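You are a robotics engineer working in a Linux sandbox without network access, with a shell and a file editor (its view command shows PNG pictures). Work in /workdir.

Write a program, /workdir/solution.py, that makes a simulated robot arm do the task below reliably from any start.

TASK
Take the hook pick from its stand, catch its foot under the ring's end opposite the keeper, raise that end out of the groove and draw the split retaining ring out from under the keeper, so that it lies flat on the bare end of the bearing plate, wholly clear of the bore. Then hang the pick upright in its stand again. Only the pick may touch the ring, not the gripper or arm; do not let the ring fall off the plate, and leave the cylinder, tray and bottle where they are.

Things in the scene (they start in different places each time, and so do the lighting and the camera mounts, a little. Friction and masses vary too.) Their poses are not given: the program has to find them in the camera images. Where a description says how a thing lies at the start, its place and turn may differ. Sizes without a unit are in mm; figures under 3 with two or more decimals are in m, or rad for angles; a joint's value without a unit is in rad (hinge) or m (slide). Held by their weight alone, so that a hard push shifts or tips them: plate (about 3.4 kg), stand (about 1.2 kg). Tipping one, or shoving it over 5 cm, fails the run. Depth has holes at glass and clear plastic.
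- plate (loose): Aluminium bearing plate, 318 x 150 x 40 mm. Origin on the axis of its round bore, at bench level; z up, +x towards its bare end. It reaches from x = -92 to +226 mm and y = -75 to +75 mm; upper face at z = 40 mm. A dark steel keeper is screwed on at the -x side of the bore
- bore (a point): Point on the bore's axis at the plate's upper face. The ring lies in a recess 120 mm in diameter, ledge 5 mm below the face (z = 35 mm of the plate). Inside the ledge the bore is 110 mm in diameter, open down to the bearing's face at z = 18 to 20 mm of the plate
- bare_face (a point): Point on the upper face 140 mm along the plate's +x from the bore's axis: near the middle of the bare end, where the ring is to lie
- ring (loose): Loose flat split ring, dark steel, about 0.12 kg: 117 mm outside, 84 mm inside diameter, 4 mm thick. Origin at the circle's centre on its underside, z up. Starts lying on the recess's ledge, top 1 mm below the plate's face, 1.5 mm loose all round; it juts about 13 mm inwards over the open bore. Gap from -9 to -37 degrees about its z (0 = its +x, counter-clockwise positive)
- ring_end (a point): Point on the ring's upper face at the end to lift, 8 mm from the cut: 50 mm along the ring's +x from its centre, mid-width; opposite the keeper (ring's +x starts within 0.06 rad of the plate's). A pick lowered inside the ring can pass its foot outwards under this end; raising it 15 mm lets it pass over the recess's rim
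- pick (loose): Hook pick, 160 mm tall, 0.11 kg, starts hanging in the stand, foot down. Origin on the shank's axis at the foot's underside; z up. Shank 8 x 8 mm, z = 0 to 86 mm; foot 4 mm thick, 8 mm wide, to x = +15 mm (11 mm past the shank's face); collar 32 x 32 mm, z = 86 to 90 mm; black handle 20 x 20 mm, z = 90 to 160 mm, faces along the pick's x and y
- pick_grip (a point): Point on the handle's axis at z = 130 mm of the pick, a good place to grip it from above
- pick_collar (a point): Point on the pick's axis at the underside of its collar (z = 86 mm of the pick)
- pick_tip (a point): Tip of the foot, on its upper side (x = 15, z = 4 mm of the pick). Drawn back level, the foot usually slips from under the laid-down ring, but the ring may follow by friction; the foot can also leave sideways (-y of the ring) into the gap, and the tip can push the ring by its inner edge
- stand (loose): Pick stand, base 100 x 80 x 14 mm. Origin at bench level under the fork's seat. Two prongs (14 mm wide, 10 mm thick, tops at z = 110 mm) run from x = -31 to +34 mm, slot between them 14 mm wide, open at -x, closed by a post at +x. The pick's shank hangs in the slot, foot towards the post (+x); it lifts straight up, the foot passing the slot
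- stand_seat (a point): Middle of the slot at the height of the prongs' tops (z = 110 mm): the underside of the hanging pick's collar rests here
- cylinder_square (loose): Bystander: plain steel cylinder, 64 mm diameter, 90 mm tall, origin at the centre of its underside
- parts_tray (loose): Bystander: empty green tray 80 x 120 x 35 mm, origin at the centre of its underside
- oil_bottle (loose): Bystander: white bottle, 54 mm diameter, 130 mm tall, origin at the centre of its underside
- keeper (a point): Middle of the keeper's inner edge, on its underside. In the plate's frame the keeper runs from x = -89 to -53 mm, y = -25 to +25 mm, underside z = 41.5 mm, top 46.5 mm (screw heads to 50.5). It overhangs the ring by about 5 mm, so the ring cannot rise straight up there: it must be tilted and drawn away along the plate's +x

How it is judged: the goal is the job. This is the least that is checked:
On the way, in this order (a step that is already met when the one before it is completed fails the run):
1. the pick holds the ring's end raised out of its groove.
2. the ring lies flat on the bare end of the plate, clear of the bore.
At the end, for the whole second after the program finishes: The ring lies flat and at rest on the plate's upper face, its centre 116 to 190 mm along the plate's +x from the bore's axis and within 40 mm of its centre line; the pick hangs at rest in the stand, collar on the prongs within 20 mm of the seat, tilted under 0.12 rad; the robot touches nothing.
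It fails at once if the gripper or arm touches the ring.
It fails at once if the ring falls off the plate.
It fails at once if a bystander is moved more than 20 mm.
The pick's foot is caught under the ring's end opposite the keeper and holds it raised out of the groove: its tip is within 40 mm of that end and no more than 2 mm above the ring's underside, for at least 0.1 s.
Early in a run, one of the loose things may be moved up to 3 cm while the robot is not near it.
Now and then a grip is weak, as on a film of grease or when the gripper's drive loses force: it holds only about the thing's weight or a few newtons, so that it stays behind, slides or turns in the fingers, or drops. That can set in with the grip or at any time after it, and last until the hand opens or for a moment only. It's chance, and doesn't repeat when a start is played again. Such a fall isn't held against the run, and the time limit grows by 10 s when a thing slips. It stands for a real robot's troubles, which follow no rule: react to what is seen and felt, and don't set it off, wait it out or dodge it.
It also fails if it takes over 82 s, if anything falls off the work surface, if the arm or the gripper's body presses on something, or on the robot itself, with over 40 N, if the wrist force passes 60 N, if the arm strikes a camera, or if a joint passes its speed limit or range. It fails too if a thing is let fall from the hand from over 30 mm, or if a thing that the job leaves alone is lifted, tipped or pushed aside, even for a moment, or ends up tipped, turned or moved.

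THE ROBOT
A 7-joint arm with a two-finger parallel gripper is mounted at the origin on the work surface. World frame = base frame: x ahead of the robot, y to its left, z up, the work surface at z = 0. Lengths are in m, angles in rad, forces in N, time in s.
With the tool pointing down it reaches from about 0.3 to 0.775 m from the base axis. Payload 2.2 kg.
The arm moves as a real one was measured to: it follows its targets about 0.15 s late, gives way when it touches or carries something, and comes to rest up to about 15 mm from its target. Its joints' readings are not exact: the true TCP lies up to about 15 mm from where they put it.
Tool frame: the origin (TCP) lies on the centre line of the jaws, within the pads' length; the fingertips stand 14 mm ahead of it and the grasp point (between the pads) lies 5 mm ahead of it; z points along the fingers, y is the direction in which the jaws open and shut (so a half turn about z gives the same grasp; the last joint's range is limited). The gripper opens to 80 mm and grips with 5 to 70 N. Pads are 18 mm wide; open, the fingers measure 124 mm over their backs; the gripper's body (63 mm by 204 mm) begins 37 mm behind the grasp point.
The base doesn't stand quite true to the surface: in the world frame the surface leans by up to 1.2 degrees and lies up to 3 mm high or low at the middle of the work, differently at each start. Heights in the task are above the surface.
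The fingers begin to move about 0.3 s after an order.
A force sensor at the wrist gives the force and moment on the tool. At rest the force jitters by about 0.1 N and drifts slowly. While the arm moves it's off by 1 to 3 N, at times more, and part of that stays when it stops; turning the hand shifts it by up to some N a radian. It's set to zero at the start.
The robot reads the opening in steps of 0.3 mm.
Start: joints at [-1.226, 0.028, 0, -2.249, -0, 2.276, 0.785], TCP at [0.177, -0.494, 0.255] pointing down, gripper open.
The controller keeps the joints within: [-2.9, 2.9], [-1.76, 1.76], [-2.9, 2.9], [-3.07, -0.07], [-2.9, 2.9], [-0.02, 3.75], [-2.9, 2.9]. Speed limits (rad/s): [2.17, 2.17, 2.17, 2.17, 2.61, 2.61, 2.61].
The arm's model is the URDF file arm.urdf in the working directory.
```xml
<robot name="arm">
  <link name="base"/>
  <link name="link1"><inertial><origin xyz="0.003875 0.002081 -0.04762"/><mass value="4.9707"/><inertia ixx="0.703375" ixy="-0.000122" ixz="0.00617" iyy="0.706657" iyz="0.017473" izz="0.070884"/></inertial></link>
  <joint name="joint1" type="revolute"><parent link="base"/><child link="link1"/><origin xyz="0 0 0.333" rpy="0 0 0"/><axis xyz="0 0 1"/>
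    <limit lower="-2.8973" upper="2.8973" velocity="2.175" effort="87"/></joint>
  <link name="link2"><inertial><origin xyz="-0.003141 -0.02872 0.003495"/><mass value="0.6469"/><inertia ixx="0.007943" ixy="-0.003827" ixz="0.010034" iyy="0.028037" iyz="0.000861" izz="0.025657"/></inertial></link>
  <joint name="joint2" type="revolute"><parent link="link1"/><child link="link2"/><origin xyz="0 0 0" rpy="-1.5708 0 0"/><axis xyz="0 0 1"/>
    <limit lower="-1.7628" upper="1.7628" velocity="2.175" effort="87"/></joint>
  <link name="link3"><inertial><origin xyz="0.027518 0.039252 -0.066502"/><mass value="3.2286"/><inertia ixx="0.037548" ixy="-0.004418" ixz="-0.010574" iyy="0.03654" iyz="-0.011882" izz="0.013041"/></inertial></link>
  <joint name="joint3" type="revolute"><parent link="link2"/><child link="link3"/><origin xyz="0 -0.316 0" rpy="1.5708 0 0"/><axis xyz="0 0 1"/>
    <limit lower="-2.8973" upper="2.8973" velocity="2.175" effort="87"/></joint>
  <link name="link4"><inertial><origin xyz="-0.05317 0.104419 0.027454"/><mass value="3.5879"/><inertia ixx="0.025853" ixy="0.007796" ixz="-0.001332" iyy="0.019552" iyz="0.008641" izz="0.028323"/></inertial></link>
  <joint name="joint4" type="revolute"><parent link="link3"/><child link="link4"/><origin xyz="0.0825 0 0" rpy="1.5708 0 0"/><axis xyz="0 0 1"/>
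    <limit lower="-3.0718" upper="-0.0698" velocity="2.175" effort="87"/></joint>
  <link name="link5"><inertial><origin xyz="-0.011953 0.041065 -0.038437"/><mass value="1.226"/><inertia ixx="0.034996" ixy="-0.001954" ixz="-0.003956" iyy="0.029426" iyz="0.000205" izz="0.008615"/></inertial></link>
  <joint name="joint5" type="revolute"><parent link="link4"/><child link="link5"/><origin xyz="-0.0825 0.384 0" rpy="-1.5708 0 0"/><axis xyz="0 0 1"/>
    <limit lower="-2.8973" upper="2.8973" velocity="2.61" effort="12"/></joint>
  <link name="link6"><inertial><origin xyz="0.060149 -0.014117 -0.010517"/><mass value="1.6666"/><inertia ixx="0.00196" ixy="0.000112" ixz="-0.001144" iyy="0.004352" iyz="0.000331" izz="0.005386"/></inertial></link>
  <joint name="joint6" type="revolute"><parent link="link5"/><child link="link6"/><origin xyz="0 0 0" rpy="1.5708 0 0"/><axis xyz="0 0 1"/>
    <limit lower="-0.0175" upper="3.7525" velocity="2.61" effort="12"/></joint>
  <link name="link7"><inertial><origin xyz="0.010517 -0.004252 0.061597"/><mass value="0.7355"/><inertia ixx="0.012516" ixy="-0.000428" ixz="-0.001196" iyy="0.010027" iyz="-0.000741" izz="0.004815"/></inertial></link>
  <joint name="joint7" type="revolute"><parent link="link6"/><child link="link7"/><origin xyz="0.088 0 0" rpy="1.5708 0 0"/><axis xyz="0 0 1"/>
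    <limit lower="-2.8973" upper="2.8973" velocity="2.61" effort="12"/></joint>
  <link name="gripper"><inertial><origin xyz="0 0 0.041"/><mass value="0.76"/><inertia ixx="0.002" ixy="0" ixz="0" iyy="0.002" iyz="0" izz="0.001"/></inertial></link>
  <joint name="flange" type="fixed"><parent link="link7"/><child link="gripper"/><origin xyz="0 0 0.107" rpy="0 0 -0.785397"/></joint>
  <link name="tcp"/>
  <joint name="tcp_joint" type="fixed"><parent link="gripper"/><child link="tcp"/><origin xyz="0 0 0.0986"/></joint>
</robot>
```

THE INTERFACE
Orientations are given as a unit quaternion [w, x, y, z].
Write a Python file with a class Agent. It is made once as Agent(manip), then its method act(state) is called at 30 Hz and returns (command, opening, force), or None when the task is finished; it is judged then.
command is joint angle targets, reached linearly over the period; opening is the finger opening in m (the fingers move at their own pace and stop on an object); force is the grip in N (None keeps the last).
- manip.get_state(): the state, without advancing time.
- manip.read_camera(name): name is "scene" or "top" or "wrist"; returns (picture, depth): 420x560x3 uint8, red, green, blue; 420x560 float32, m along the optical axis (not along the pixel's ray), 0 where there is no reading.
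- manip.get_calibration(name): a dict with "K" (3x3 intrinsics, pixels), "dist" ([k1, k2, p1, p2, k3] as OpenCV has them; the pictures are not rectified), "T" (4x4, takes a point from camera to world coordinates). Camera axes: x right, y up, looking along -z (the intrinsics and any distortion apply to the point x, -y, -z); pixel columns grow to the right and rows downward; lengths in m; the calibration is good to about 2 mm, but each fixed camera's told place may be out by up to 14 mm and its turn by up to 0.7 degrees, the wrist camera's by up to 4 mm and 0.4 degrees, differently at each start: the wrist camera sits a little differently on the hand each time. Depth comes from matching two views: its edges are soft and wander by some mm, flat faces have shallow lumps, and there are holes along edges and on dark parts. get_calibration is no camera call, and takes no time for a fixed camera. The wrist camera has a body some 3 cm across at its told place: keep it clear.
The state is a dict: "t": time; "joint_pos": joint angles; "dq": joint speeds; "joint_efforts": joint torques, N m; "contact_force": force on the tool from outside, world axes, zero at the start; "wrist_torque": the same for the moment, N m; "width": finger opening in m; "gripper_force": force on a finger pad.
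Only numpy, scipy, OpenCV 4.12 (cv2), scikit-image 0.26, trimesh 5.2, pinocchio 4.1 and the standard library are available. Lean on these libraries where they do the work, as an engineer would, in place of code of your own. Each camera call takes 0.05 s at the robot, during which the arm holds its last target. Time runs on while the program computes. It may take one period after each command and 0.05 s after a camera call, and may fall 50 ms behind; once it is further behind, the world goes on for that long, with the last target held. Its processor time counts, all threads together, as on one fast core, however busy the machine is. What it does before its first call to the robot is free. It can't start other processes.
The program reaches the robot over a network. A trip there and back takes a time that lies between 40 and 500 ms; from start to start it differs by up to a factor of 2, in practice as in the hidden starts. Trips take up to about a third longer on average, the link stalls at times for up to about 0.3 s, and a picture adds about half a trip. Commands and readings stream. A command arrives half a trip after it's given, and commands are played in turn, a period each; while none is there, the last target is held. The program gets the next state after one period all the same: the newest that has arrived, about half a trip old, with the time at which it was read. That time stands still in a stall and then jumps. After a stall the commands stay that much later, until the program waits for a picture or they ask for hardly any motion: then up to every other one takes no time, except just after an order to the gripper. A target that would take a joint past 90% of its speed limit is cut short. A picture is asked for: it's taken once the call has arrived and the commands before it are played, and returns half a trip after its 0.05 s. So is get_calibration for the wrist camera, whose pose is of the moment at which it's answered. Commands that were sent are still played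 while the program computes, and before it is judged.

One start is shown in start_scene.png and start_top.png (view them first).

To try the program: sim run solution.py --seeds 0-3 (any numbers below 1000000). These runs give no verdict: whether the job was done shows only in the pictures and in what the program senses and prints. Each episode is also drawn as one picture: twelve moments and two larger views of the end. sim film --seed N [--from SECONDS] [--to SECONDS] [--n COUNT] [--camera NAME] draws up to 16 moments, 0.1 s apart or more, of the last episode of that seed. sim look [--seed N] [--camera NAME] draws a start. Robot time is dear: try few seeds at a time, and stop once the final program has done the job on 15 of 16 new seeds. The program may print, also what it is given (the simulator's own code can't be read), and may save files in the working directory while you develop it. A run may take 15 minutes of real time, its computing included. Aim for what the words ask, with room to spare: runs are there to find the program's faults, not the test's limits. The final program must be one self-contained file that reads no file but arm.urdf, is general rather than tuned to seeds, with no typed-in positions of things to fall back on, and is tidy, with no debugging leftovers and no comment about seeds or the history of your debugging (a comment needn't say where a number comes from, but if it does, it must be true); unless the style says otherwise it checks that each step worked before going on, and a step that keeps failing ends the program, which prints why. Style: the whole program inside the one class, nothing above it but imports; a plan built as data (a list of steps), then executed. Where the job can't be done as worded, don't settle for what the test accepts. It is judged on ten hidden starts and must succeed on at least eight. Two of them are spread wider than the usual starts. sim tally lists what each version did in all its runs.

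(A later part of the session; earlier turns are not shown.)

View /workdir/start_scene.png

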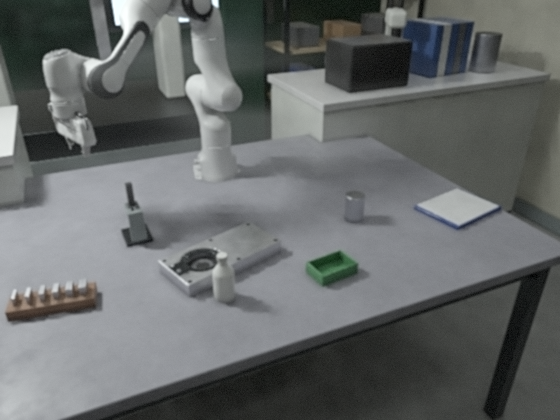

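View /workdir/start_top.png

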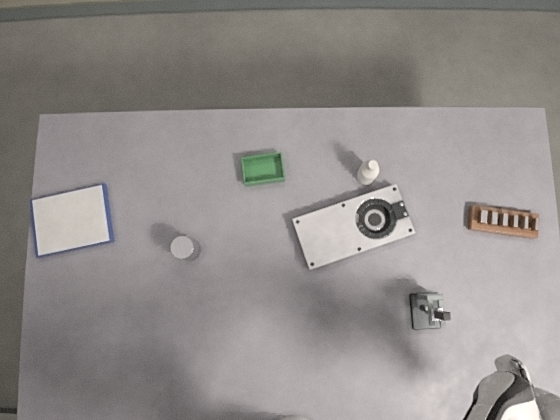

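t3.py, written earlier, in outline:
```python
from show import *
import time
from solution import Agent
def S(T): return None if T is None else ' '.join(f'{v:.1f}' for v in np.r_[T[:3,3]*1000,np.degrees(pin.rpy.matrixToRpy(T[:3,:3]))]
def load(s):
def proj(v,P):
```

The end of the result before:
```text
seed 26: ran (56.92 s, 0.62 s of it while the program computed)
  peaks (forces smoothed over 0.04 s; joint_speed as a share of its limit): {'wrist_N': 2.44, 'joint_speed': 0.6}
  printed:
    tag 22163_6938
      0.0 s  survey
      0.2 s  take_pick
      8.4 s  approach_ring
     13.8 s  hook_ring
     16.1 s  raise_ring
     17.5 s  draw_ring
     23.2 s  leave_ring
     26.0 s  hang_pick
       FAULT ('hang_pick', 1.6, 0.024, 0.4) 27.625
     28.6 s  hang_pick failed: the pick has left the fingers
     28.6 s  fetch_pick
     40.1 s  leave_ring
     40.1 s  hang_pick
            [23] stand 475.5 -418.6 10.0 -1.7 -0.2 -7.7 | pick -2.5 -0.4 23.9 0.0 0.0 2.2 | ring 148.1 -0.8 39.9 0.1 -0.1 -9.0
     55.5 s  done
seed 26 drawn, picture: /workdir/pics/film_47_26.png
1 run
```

```bash
cd /workdir && cat > t12.py <<'E'
from t3 import *
a.q=np.array([-0.74,0.37,0,-2.48,-0.3,2.67,-2.66]);a.work=np.eye(4);a.forces.append(np.zeros(3));a.pick_is='lost'
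tool=a.forward(np.r_[a.q[:6],np.clip(a.q[6],-2.2,2.2)])
n=sum(1 for _ in a.move(a.pose(z=0.3-tool[2,3])@tool,0.15));print(n,a.q.round(2))
E
python3 t12.py && sim run solution.py --seeds 104-111
```

```text
53 [-0.7  -0.22  0.   -2.37 -0.14  1.98 -2.37]
seed 104: ran (38.75 s, 0.46 s of it while the program computed)
  peaks (forces smoothed over 0.04 s; joint_speed as a share of its limit): {'wrist_N': 2.46, 'joint_speed': 0.6}
  printed:
      0.0 s  survey
      0.2 s  take_pick
      9.6 s  approach_ring
     14.9 s  hook_ring
     17.4 s  raise_ring
     18.8 s  draw_ring
     24.8 s  leave_ring
     27.9 s  hang_pick
     37.3 s  done
seed 105: ran (48.0 s, 0.99 s of it while the program computed)
  peaks (forces smoothed over 0.04 s; joint_speed as a share of its limit): {'wrist_N': 2.73, 'joint_speed': 0.4}
  printed:
      0.0 s  survey
      0.1 s  take_pick
      8.2 s  take_pick failed: the pick has slid 5 mm and turned 0.00 rad in the fingers
      8.2 s  leave_ring
      8.4 s  hang_pick
     14.8 s  take_pick
     19.8 s  approach_ring
     24.5 s  hook_ring
     26.8 s  raise_ring
     28.1 s  draw_ring
     34.1 s  leave_ring
     36.9 s  hang_pick
     46.5 s  done
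seed 106: ran (38.44 s, 0.4 s of it while the program computed)
  peaks (forces smoothed over 0.04 s; joint_speed as a share of its limit): {'wrist_N': 5.21, 'joint_speed': 0.61}
  printed:
      0.0 s  survey
      0.2 s  take_pick
      9.9 s  approach_ring
     15.3 s  hook_ring
     17.6 s  raise_ring
     18.9 s  draw_ring
     24.6 s  leave_ring
     27.3 s  hang_pick
     37.0 s  done
seed 107: ran (42.5 s, 0.37 s of it while the program computed)
  peaks (forces smoothed over 0.04 s; joint_speed as a share of its limit): {'wrist_N': 4.15, 'joint_speed': 0.61}
  printed:
      0.0 s  survey
      0.2 s  take_pick
     10.2 s  approach_ring
     16.6 s  hook_ring
     19.0 s  raise_ring
     20.7 s  draw_ring
     26.7 s  leave_ring
     29.7 s  hang_pick
     41.1 s  done
seed 108: ran (42.53 s, 0.52 s of it while the program computed)
  peaks (forces smoothed over 0.04 s; joint_speed as a share of its limit): {'wrist_N': 5.68, 'joint_speed': 0.62}
  printed:
      0.0 s  survey
      0.3 s  take_pick
     10.4 s  approach_ring
     16.7 s  hook_ring
     19.2 s  raise_ring
     20.7 s  draw_ring
     27.5 s  leave_ring
     30.7 s  hang_pick
     41.1 s  done
seed 109: ran (38.78 s, 0.41 s of it while the program computed)
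  peaks (forces smoothed over 0.04 s; joint_speed as a share of its limit): {'wrist_N': 2.95, 'joint_speed': 0.43}
  printed:
      0.0 s  survey
      0.3 s  take_pick
      8.4 s  approach_ring
     12.9 s  hook_ring
     15.4 s  raise_ring
     16.8 s  draw_ring
     23.4 s  leave_ring
     26.8 s  hang_pick
     37.3 s  done
seed 110: ran (42.53 s, 0.44 s of it while the program computed)
  peaks (forces smoothed over 0.04 s; joint_speed as a share of its limit): {'wrist_N': 3.14, 'joint_speed': 0.61}
  printed:
      0.0 s  survey
      0.2 s  take_pick
     10.6 s  approach_ring
     16.5 s  hook_ring
     18.9 s  raise_ring
     20.5 s  draw_ring
     26.9 s  leave_ring
     30.6 s  hang_pick
     41.1 s  done
seed 111: ran (70.33 s, 0.86 s of it while the program computed)
  peaks (forces smoothed over 0.04 s; joint_speed as a share of its limit): {'wrist_N': 2.59, 'joint_speed': 0.61}
  printed:
      0.0 s  survey
      0.2 s  take_pick
      9.9 s  approach_ring
     15.0 s  hook_ring
     18.0 s  raise_ring
     19.4 s  draw_ring
     20.8 s  draw_ring failed: the pick has slid 2 mm and turned 0.15 rad in the fingers
     20.8 s  leave_ring
     23.9 s  hang_pick
     34.4 s  take_pick
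     42.6 s  approach_ring
     48.3 s  push_ring
     51.3 s  draw_ring
     56.3 s  leave_ring
     59.3 s  hang_pick
     68.9 s  done
seed 104 drawn, picture: /workdir/pics/film_55_104.png
seed 105 drawn, picture: /workdir/pics/film_55_105.png
seed 106 drawn, picture: /workdir/pics/film_55_106.png
seed 107 drawn, picture: /workdir/pics/film_55_107.png
seed 108 drawn, picture: /workdir/pics/film_55_108.png
seed 109 drawn, picture: /workdir/pics/film_55_109.png
seed 110 drawn, picture: /workdir/pics/film_55_110.png
seed 111 drawn, picture: /workdir/pics/film_55_111.png
8 run
```

```bash
cd /workdir && sim film --seed 111 --from 18 --to 25.5 --n 16 --camera wrist; sim film --seed 111 --from 46.5 --to 59 --n 16 --camera wrist; ls -t pics | head -3
```

View /workdir/pics/film_55_111.png

```text
picture: /workdir/pics/part_1_111.png
picture: /workdir/pics/part_2_111.png
part_2_111.png
part_1_111.png
film_55_111.png
```

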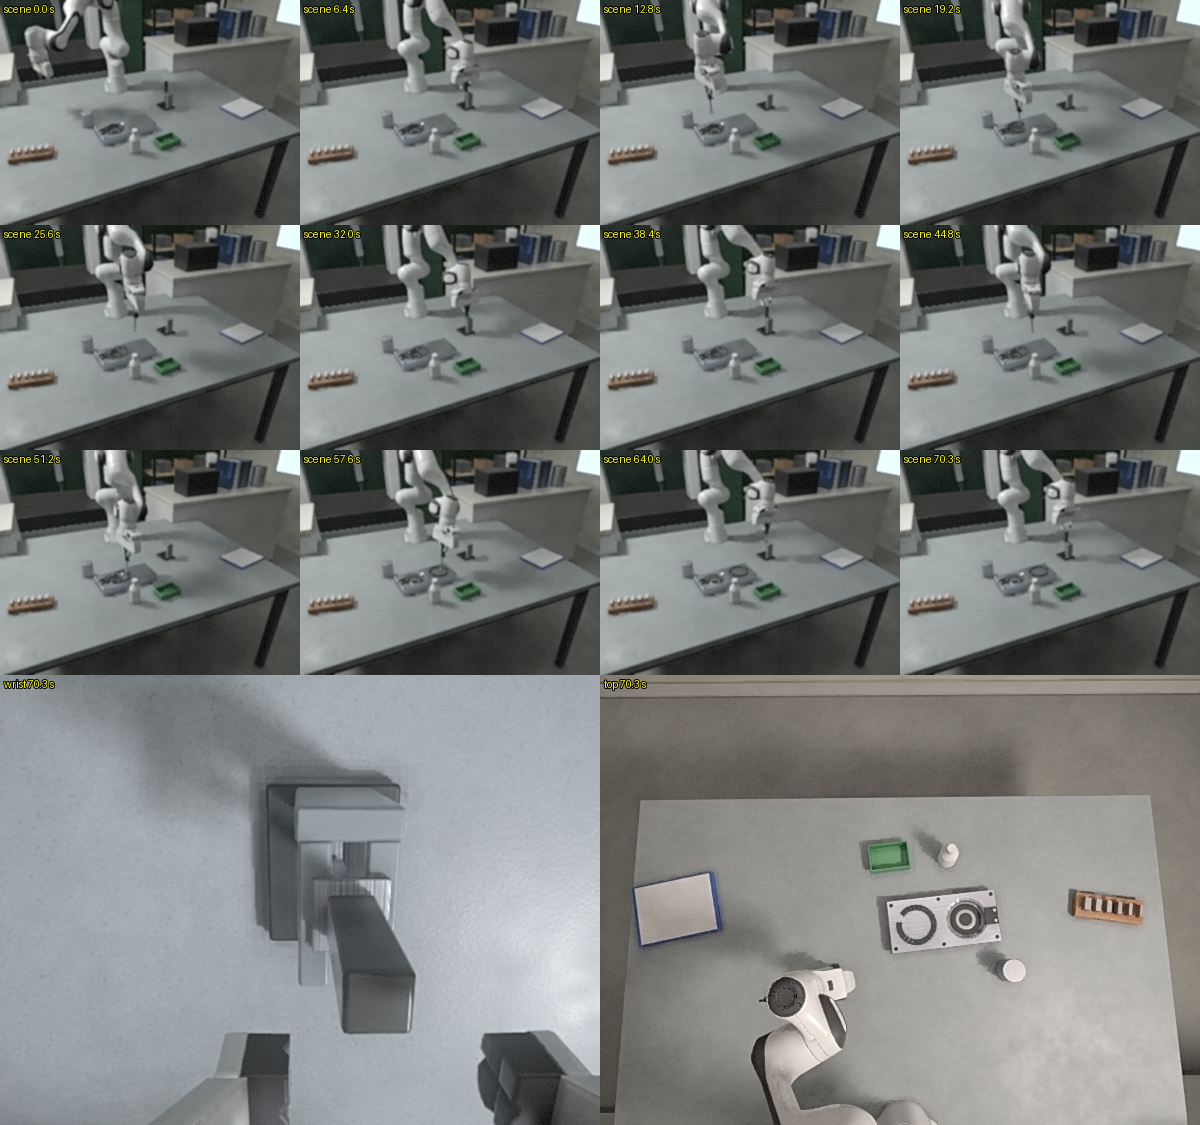

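View /workdir/pics/part_2_111.png

```bash
cd /workdir && sim run solution.py --seeds 112-119
```

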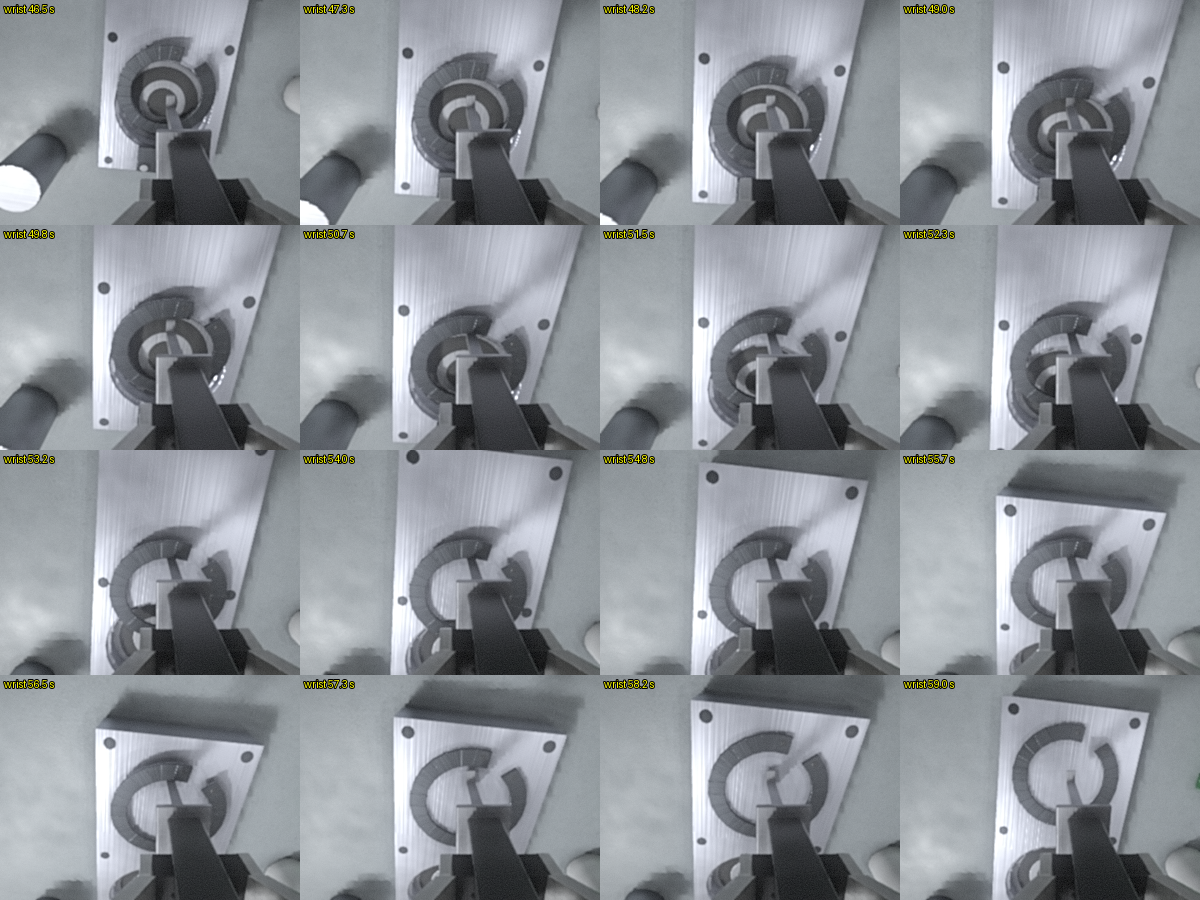

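```text
seed 112: ran (38.98 s, 0.51 s of it while the program computed)
  peaks (forces smoothed over 0.04 s; joint_speed as a share of its limit): {'wrist_N': 2.76, 'joint_speed': 0.55}
  printed:
      0.0 s  survey
      0.2 s  take_pick
      9.5 s  approach_ring
     14.8 s  hook_ring
     18.1 s  raise_ring
     19.6 s  draw_ring
     25.2 s  leave_ring
     28.1 s  hang_pick
     37.6 s  done
seed 113: ran (42.15 s, 0.54 s of it while the program computed)
  peaks (forces smoothed over 0.04 s; joint_speed as a share of its limit): {'wrist_N': 5.17, 'joint_speed': 0.61}
  printed:
      0.0 s  survey
      0.2 s  take_pick
      9.8 s  approach_ring
     16.0 s  hook_ring
     18.4 s  raise_ring
     19.8 s  draw_ring
     26.6 s  leave_ring
     29.8 s  hang_pick
     40.7 s  done
seed 114: ran (41.36 s, 0.48 s of it while the program computed)
  peaks (forces smoothed over 0.04 s; joint_speed as a share of its limit): {'wrist_N': 3.14, 'joint_speed': 0.61}
  printed:
      0.0 s  survey
      0.2 s  take_pick
      9.4 s  approach_ring
     15.4 s  hook_ring
     17.6 s  raise_ring
     20.1 s  draw_ring
     26.1 s  leave_ring
     29.4 s  hang_pick
     39.9 s  done
seed 115: ran (42.59 s, 0.49 s of it while the program computed)
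  peaks (forces smoothed over 0.04 s; joint_speed as a share of its limit): {'wrist_N': 9.05, 'joint_speed': 0.61}
  printed:
      0.0 s  survey
      0.3 s  take_pick
      9.8 s  approach_ring
     16.2 s  hook_ring
     18.7 s  raise_ring
     21.1 s  draw_ring
     27.4 s  leave_ring
     30.5 s  hang_pick
     41.1 s  done
seed 116: ran (42.46 s, 0.62 s of it while the program computed)
  peaks (forces smoothed over 0.04 s; joint_speed as a share of its limit): {'wrist_N': 2.35, 'joint_speed': 0.55}
  printed:
      0.0 s  survey
      0.2 s  take_pick
     10.0 s  approach_ring
     15.6 s  hook_ring
     18.6 s  raise_ring
     20.1 s  draw_ring
     26.5 s  leave_ring
     29.8 s  hang_pick
     41.0 s  done
seed 117: ran (40.62 s, 0.71 s of it while the program computed)
  peaks (forces smoothed over 0.04 s; joint_speed as a share of its limit): {'wrist_N': 4.52, 'joint_speed': 0.47}
  printed:
      0.0 s  survey
      0.4 s  take_pick
      8.9 s  approach_ring
     14.7 s  hook_ring
     17.3 s  raise_ring
     18.9 s  draw_ring
     25.8 s  leave_ring
     29.0 s  hang_pick
     39.2 s  done
seed 118: ran (40.51 s, 0.57 s of it while the program computed)
  peaks (forces smoothed over 0.04 s; joint_speed as a share of its limit): {'wrist_N': 4.24, 'joint_speed': 0.36}
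  printed:
      0.0 s  survey
      0.3 s  take_pick
      9.9 s  approach_ring
     14.5 s  hook_ring
     17.0 s  raise_ring
     19.4 s  draw_ring
     26.2 s  leave_ring
     29.5 s  hang_pick
     39.0 s  done
seed 119: ran (41.2 s, 0.61 s of it while the program computed)
  peaks (forces smoothed over 0.04 s; joint_speed as a share of its limit): {'wrist_N': 3.93, 'joint_speed': 0.37}
  printed:
      0.0 s  survey
      0.2 s  take_pick
     10.7 s  approach_ring
     14.8 s  hook_ring
     17.6 s  raise_ring
     19.1 s  draw_ring
     25.9 s  leave_ring
     29.3 s  hang_pick
     39.7 s  done
seed 112 drawn, picture: /workdir/pics/film_63_112.png
seed 113 drawn, picture: /workdir/pics/film_63_113.png
seed 114 drawn, picture: /workdir/pics/film_63_114.png
seed 115 drawn, picture: /workdir/pics/film_63_115.png
seed 116 drawn, picture: /workdir/pics/film_63_116.png
seed 117 drawn, picture: /workdir/pics/film_63_117.png
seed 118 drawn, picture: /workdir/pics/film_63_118.png
seed 119 drawn, picture: /workdir/pics/film_63_119.png
8 run
```

```bash
cd /workdir && python3 - <<'E'
import cv2,glob,numpy as np
for name,seeds in(('e1',range(104,112)),('e2',range(112,120))):
    T=[]
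    for s in seeds:
        im=cv2.imread(sorted(glob.glob(f'pics/film_*_{s}.png'))[-1])
        t=np.hstack([im[675:,170:470],im[675:,700:1150]]);cv2.putText(t,str(s),(5,40),0,1,(0,255,255),2);T.append(t[:400])
    cv2.imwrite(name+'.png',np.vstack([np.hstack(T[i:i+2]) for i in range(0,8,2)]))
E
sim tally; awk 'length>120' solution.py; grep -n -i -E "seed [0-9]|debug|TODO" solution.py; sed -n 1,13p solution.py
```

View /workdir/e1.png

View /workdir/e2.png

```text
versions 1-18: 32 runs
version 19, d1.py: 1 runs, on seeds 23; peak wrist force 3 N, highest fall 78 mm, largest shift of a thing to be left alone 0 mm
version 20, d2.py: 1 runs, on seeds 16; peak wrist force 3 N, highest fall 99 mm, largest shift of a thing to be left alone 0 mm
version 21, d1.py: 1 runs, on seeds 23; peak wrist force 3 N, highest fall 86 mm, largest shift of a thing to be left alone 0 mm
version 22, d2.py: 1 runs, on seeds 16; peak wrist force 3 N, highest fall 104 mm, largest shift of a thing to be left alone 0 mm
version 23, d1.py: 1 runs, on seeds 23; peak wrist force 7 N, highest fall 94 mm, largest shift of a thing to be left alone 0 mm
version 24, d2.py: 1 runs, on seeds 16; peak wrist force 3 N, highest fall 111 mm, largest shift of a thing to be left alone 0 mm
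version 25, solution.py: 4 runs, on seeds 100-103; peak wrist force 10 N, highest fall 0 mm, largest shift of a thing to be left alone 0 mm
version 26, d2.py: 1 runs, on seeds 25; peak wrist force 2 N, highest fall 79 mm, largest shift of a thing to be left alone 0 mm
version 27, d1.py: 1 runs, on seeds 102; peak wrist force 7 N, highest fall 0 mm, largest shift of a thing to be left alone 0 mm
version 28, d2.py: 2 runs, on seeds 25-26; peak wrist force 11 N, highest fall 100 mm, largest shift of a thing to be left alone 0 mm
version 29, d2.py: 1 runs, on seeds 26; peak wrist force 2 N, highest fall 114 mm, largest shift of a thing to be left alone 0 mm
version 30, solution.py as it stands: 16 runs, on seeds 104-119; peak wrist force 9 N, highest fall 1 mm, largest shift of a thing to be left alone 0 mm
import collections
import contextlib
import copy
import itertools
import types

import cv2
import numpy as np
import pinocchio as pin
from scipy import ndimage, optimize


class Agent:
```

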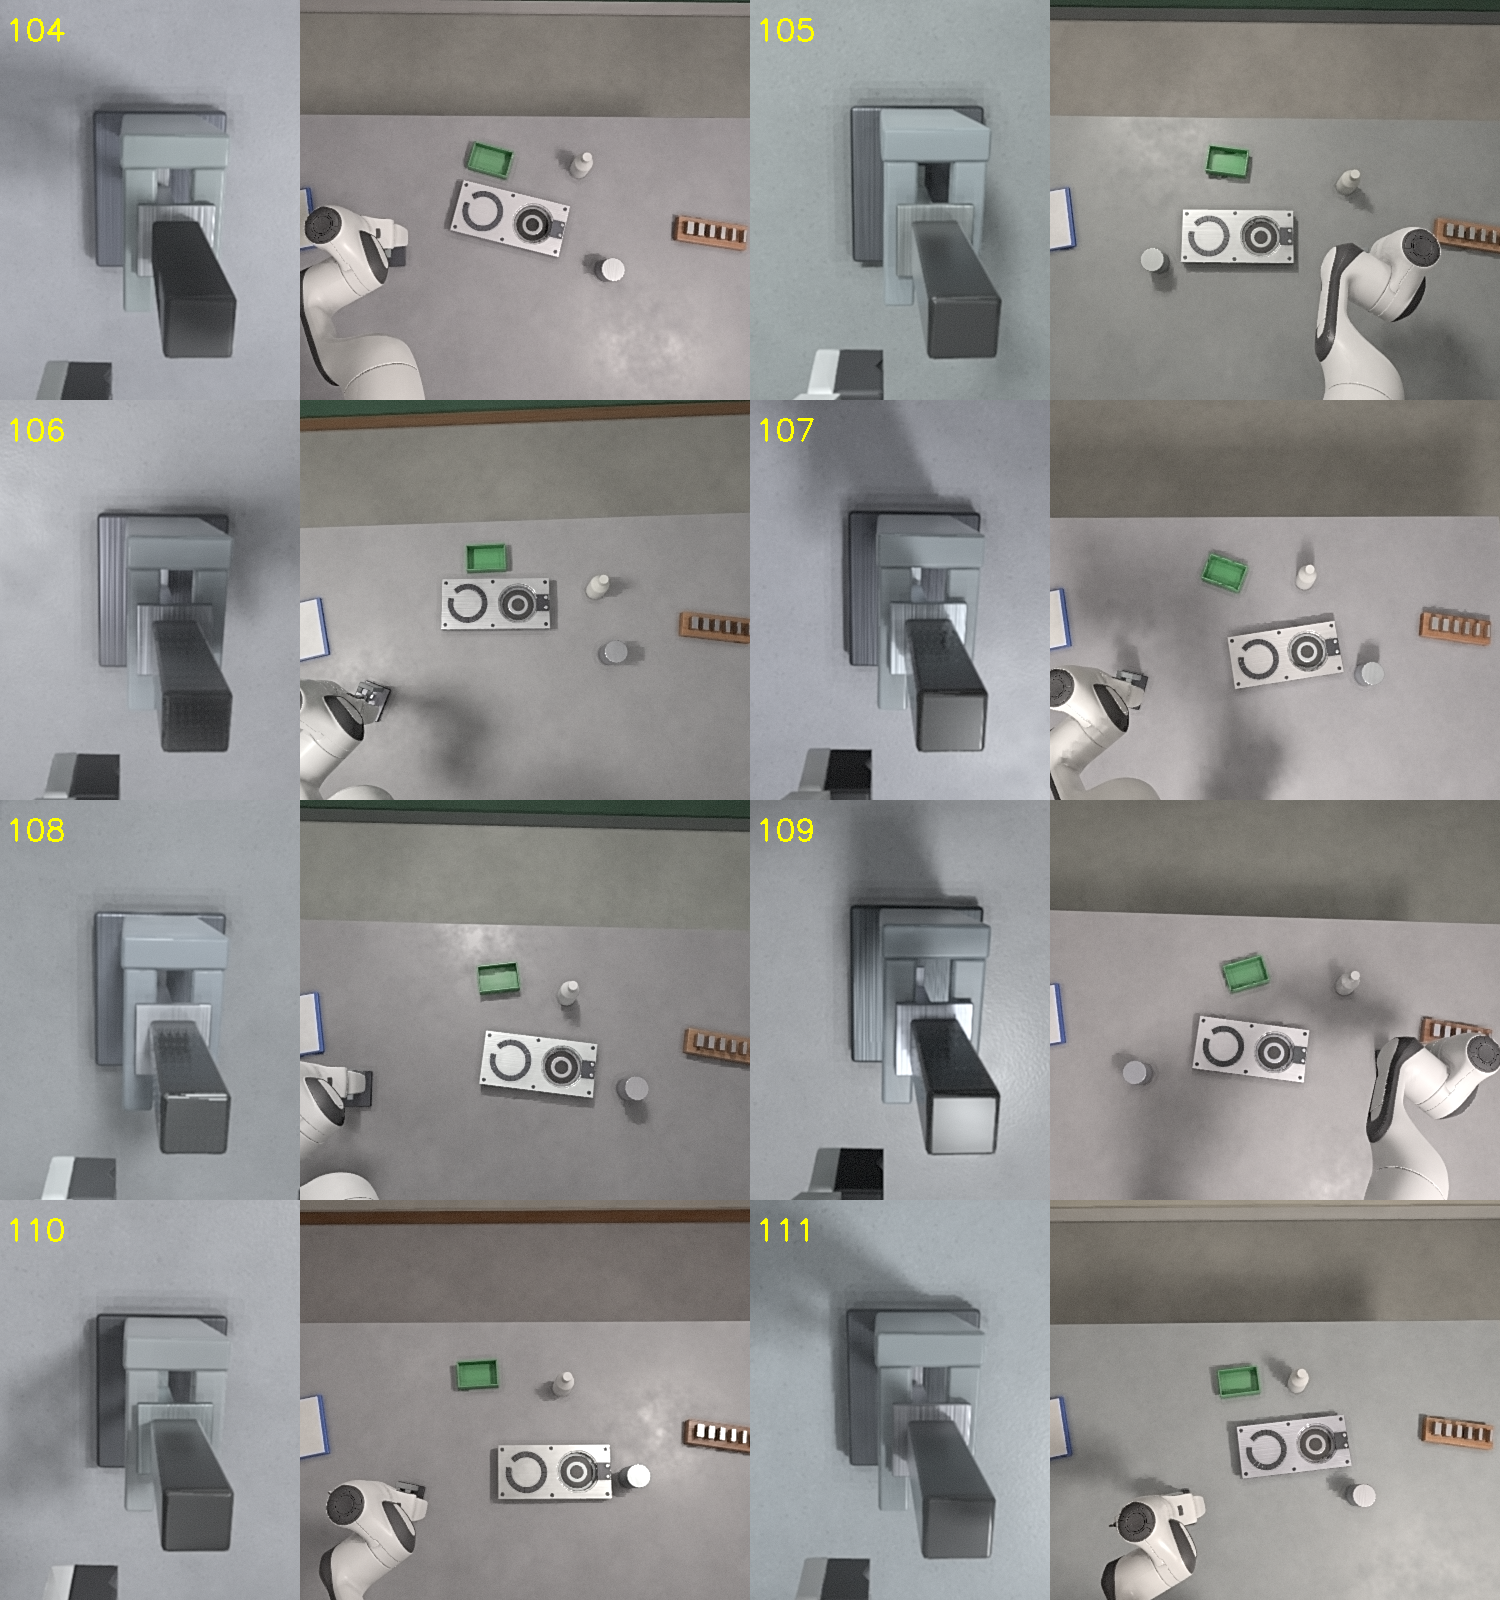

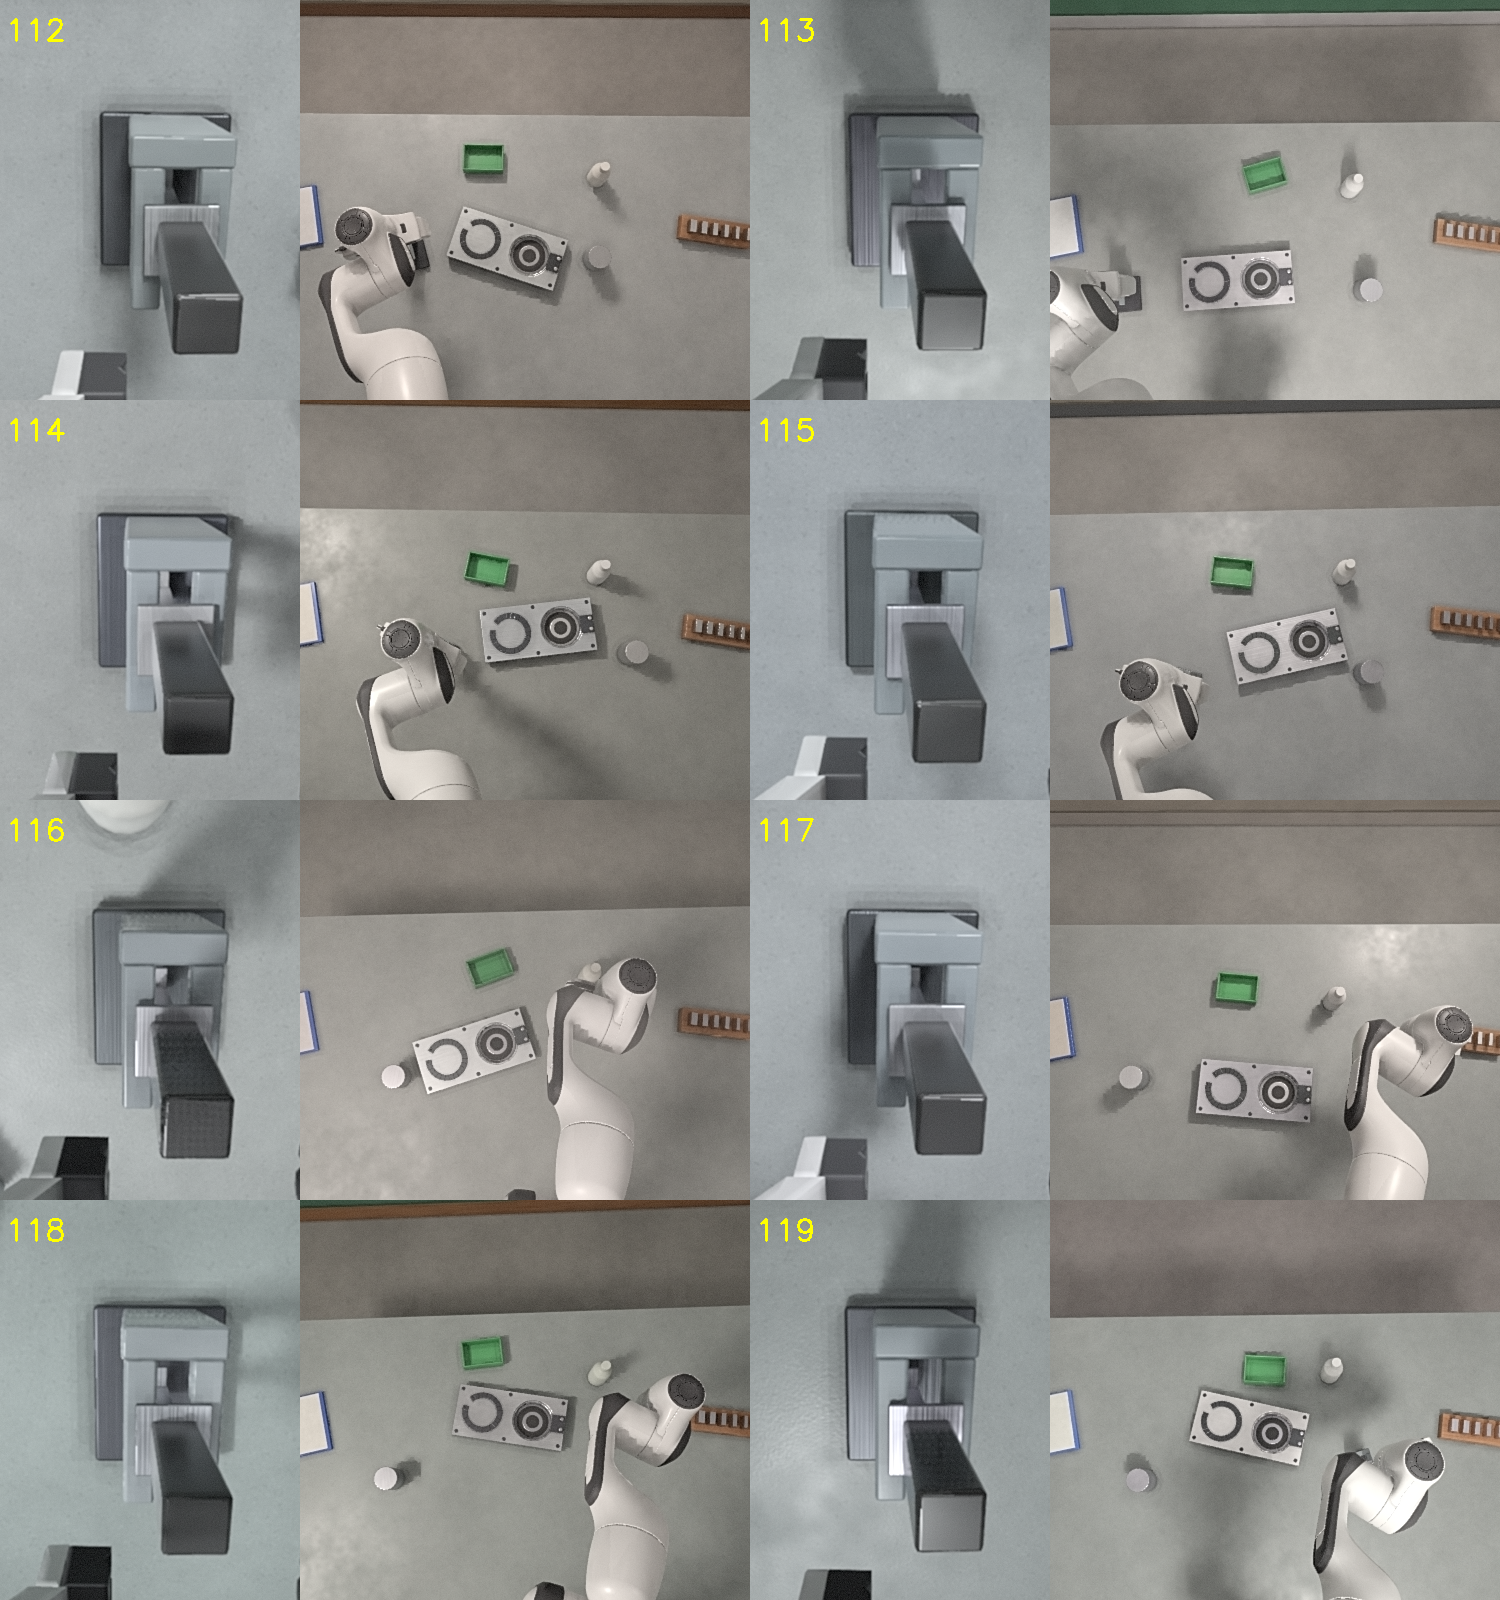

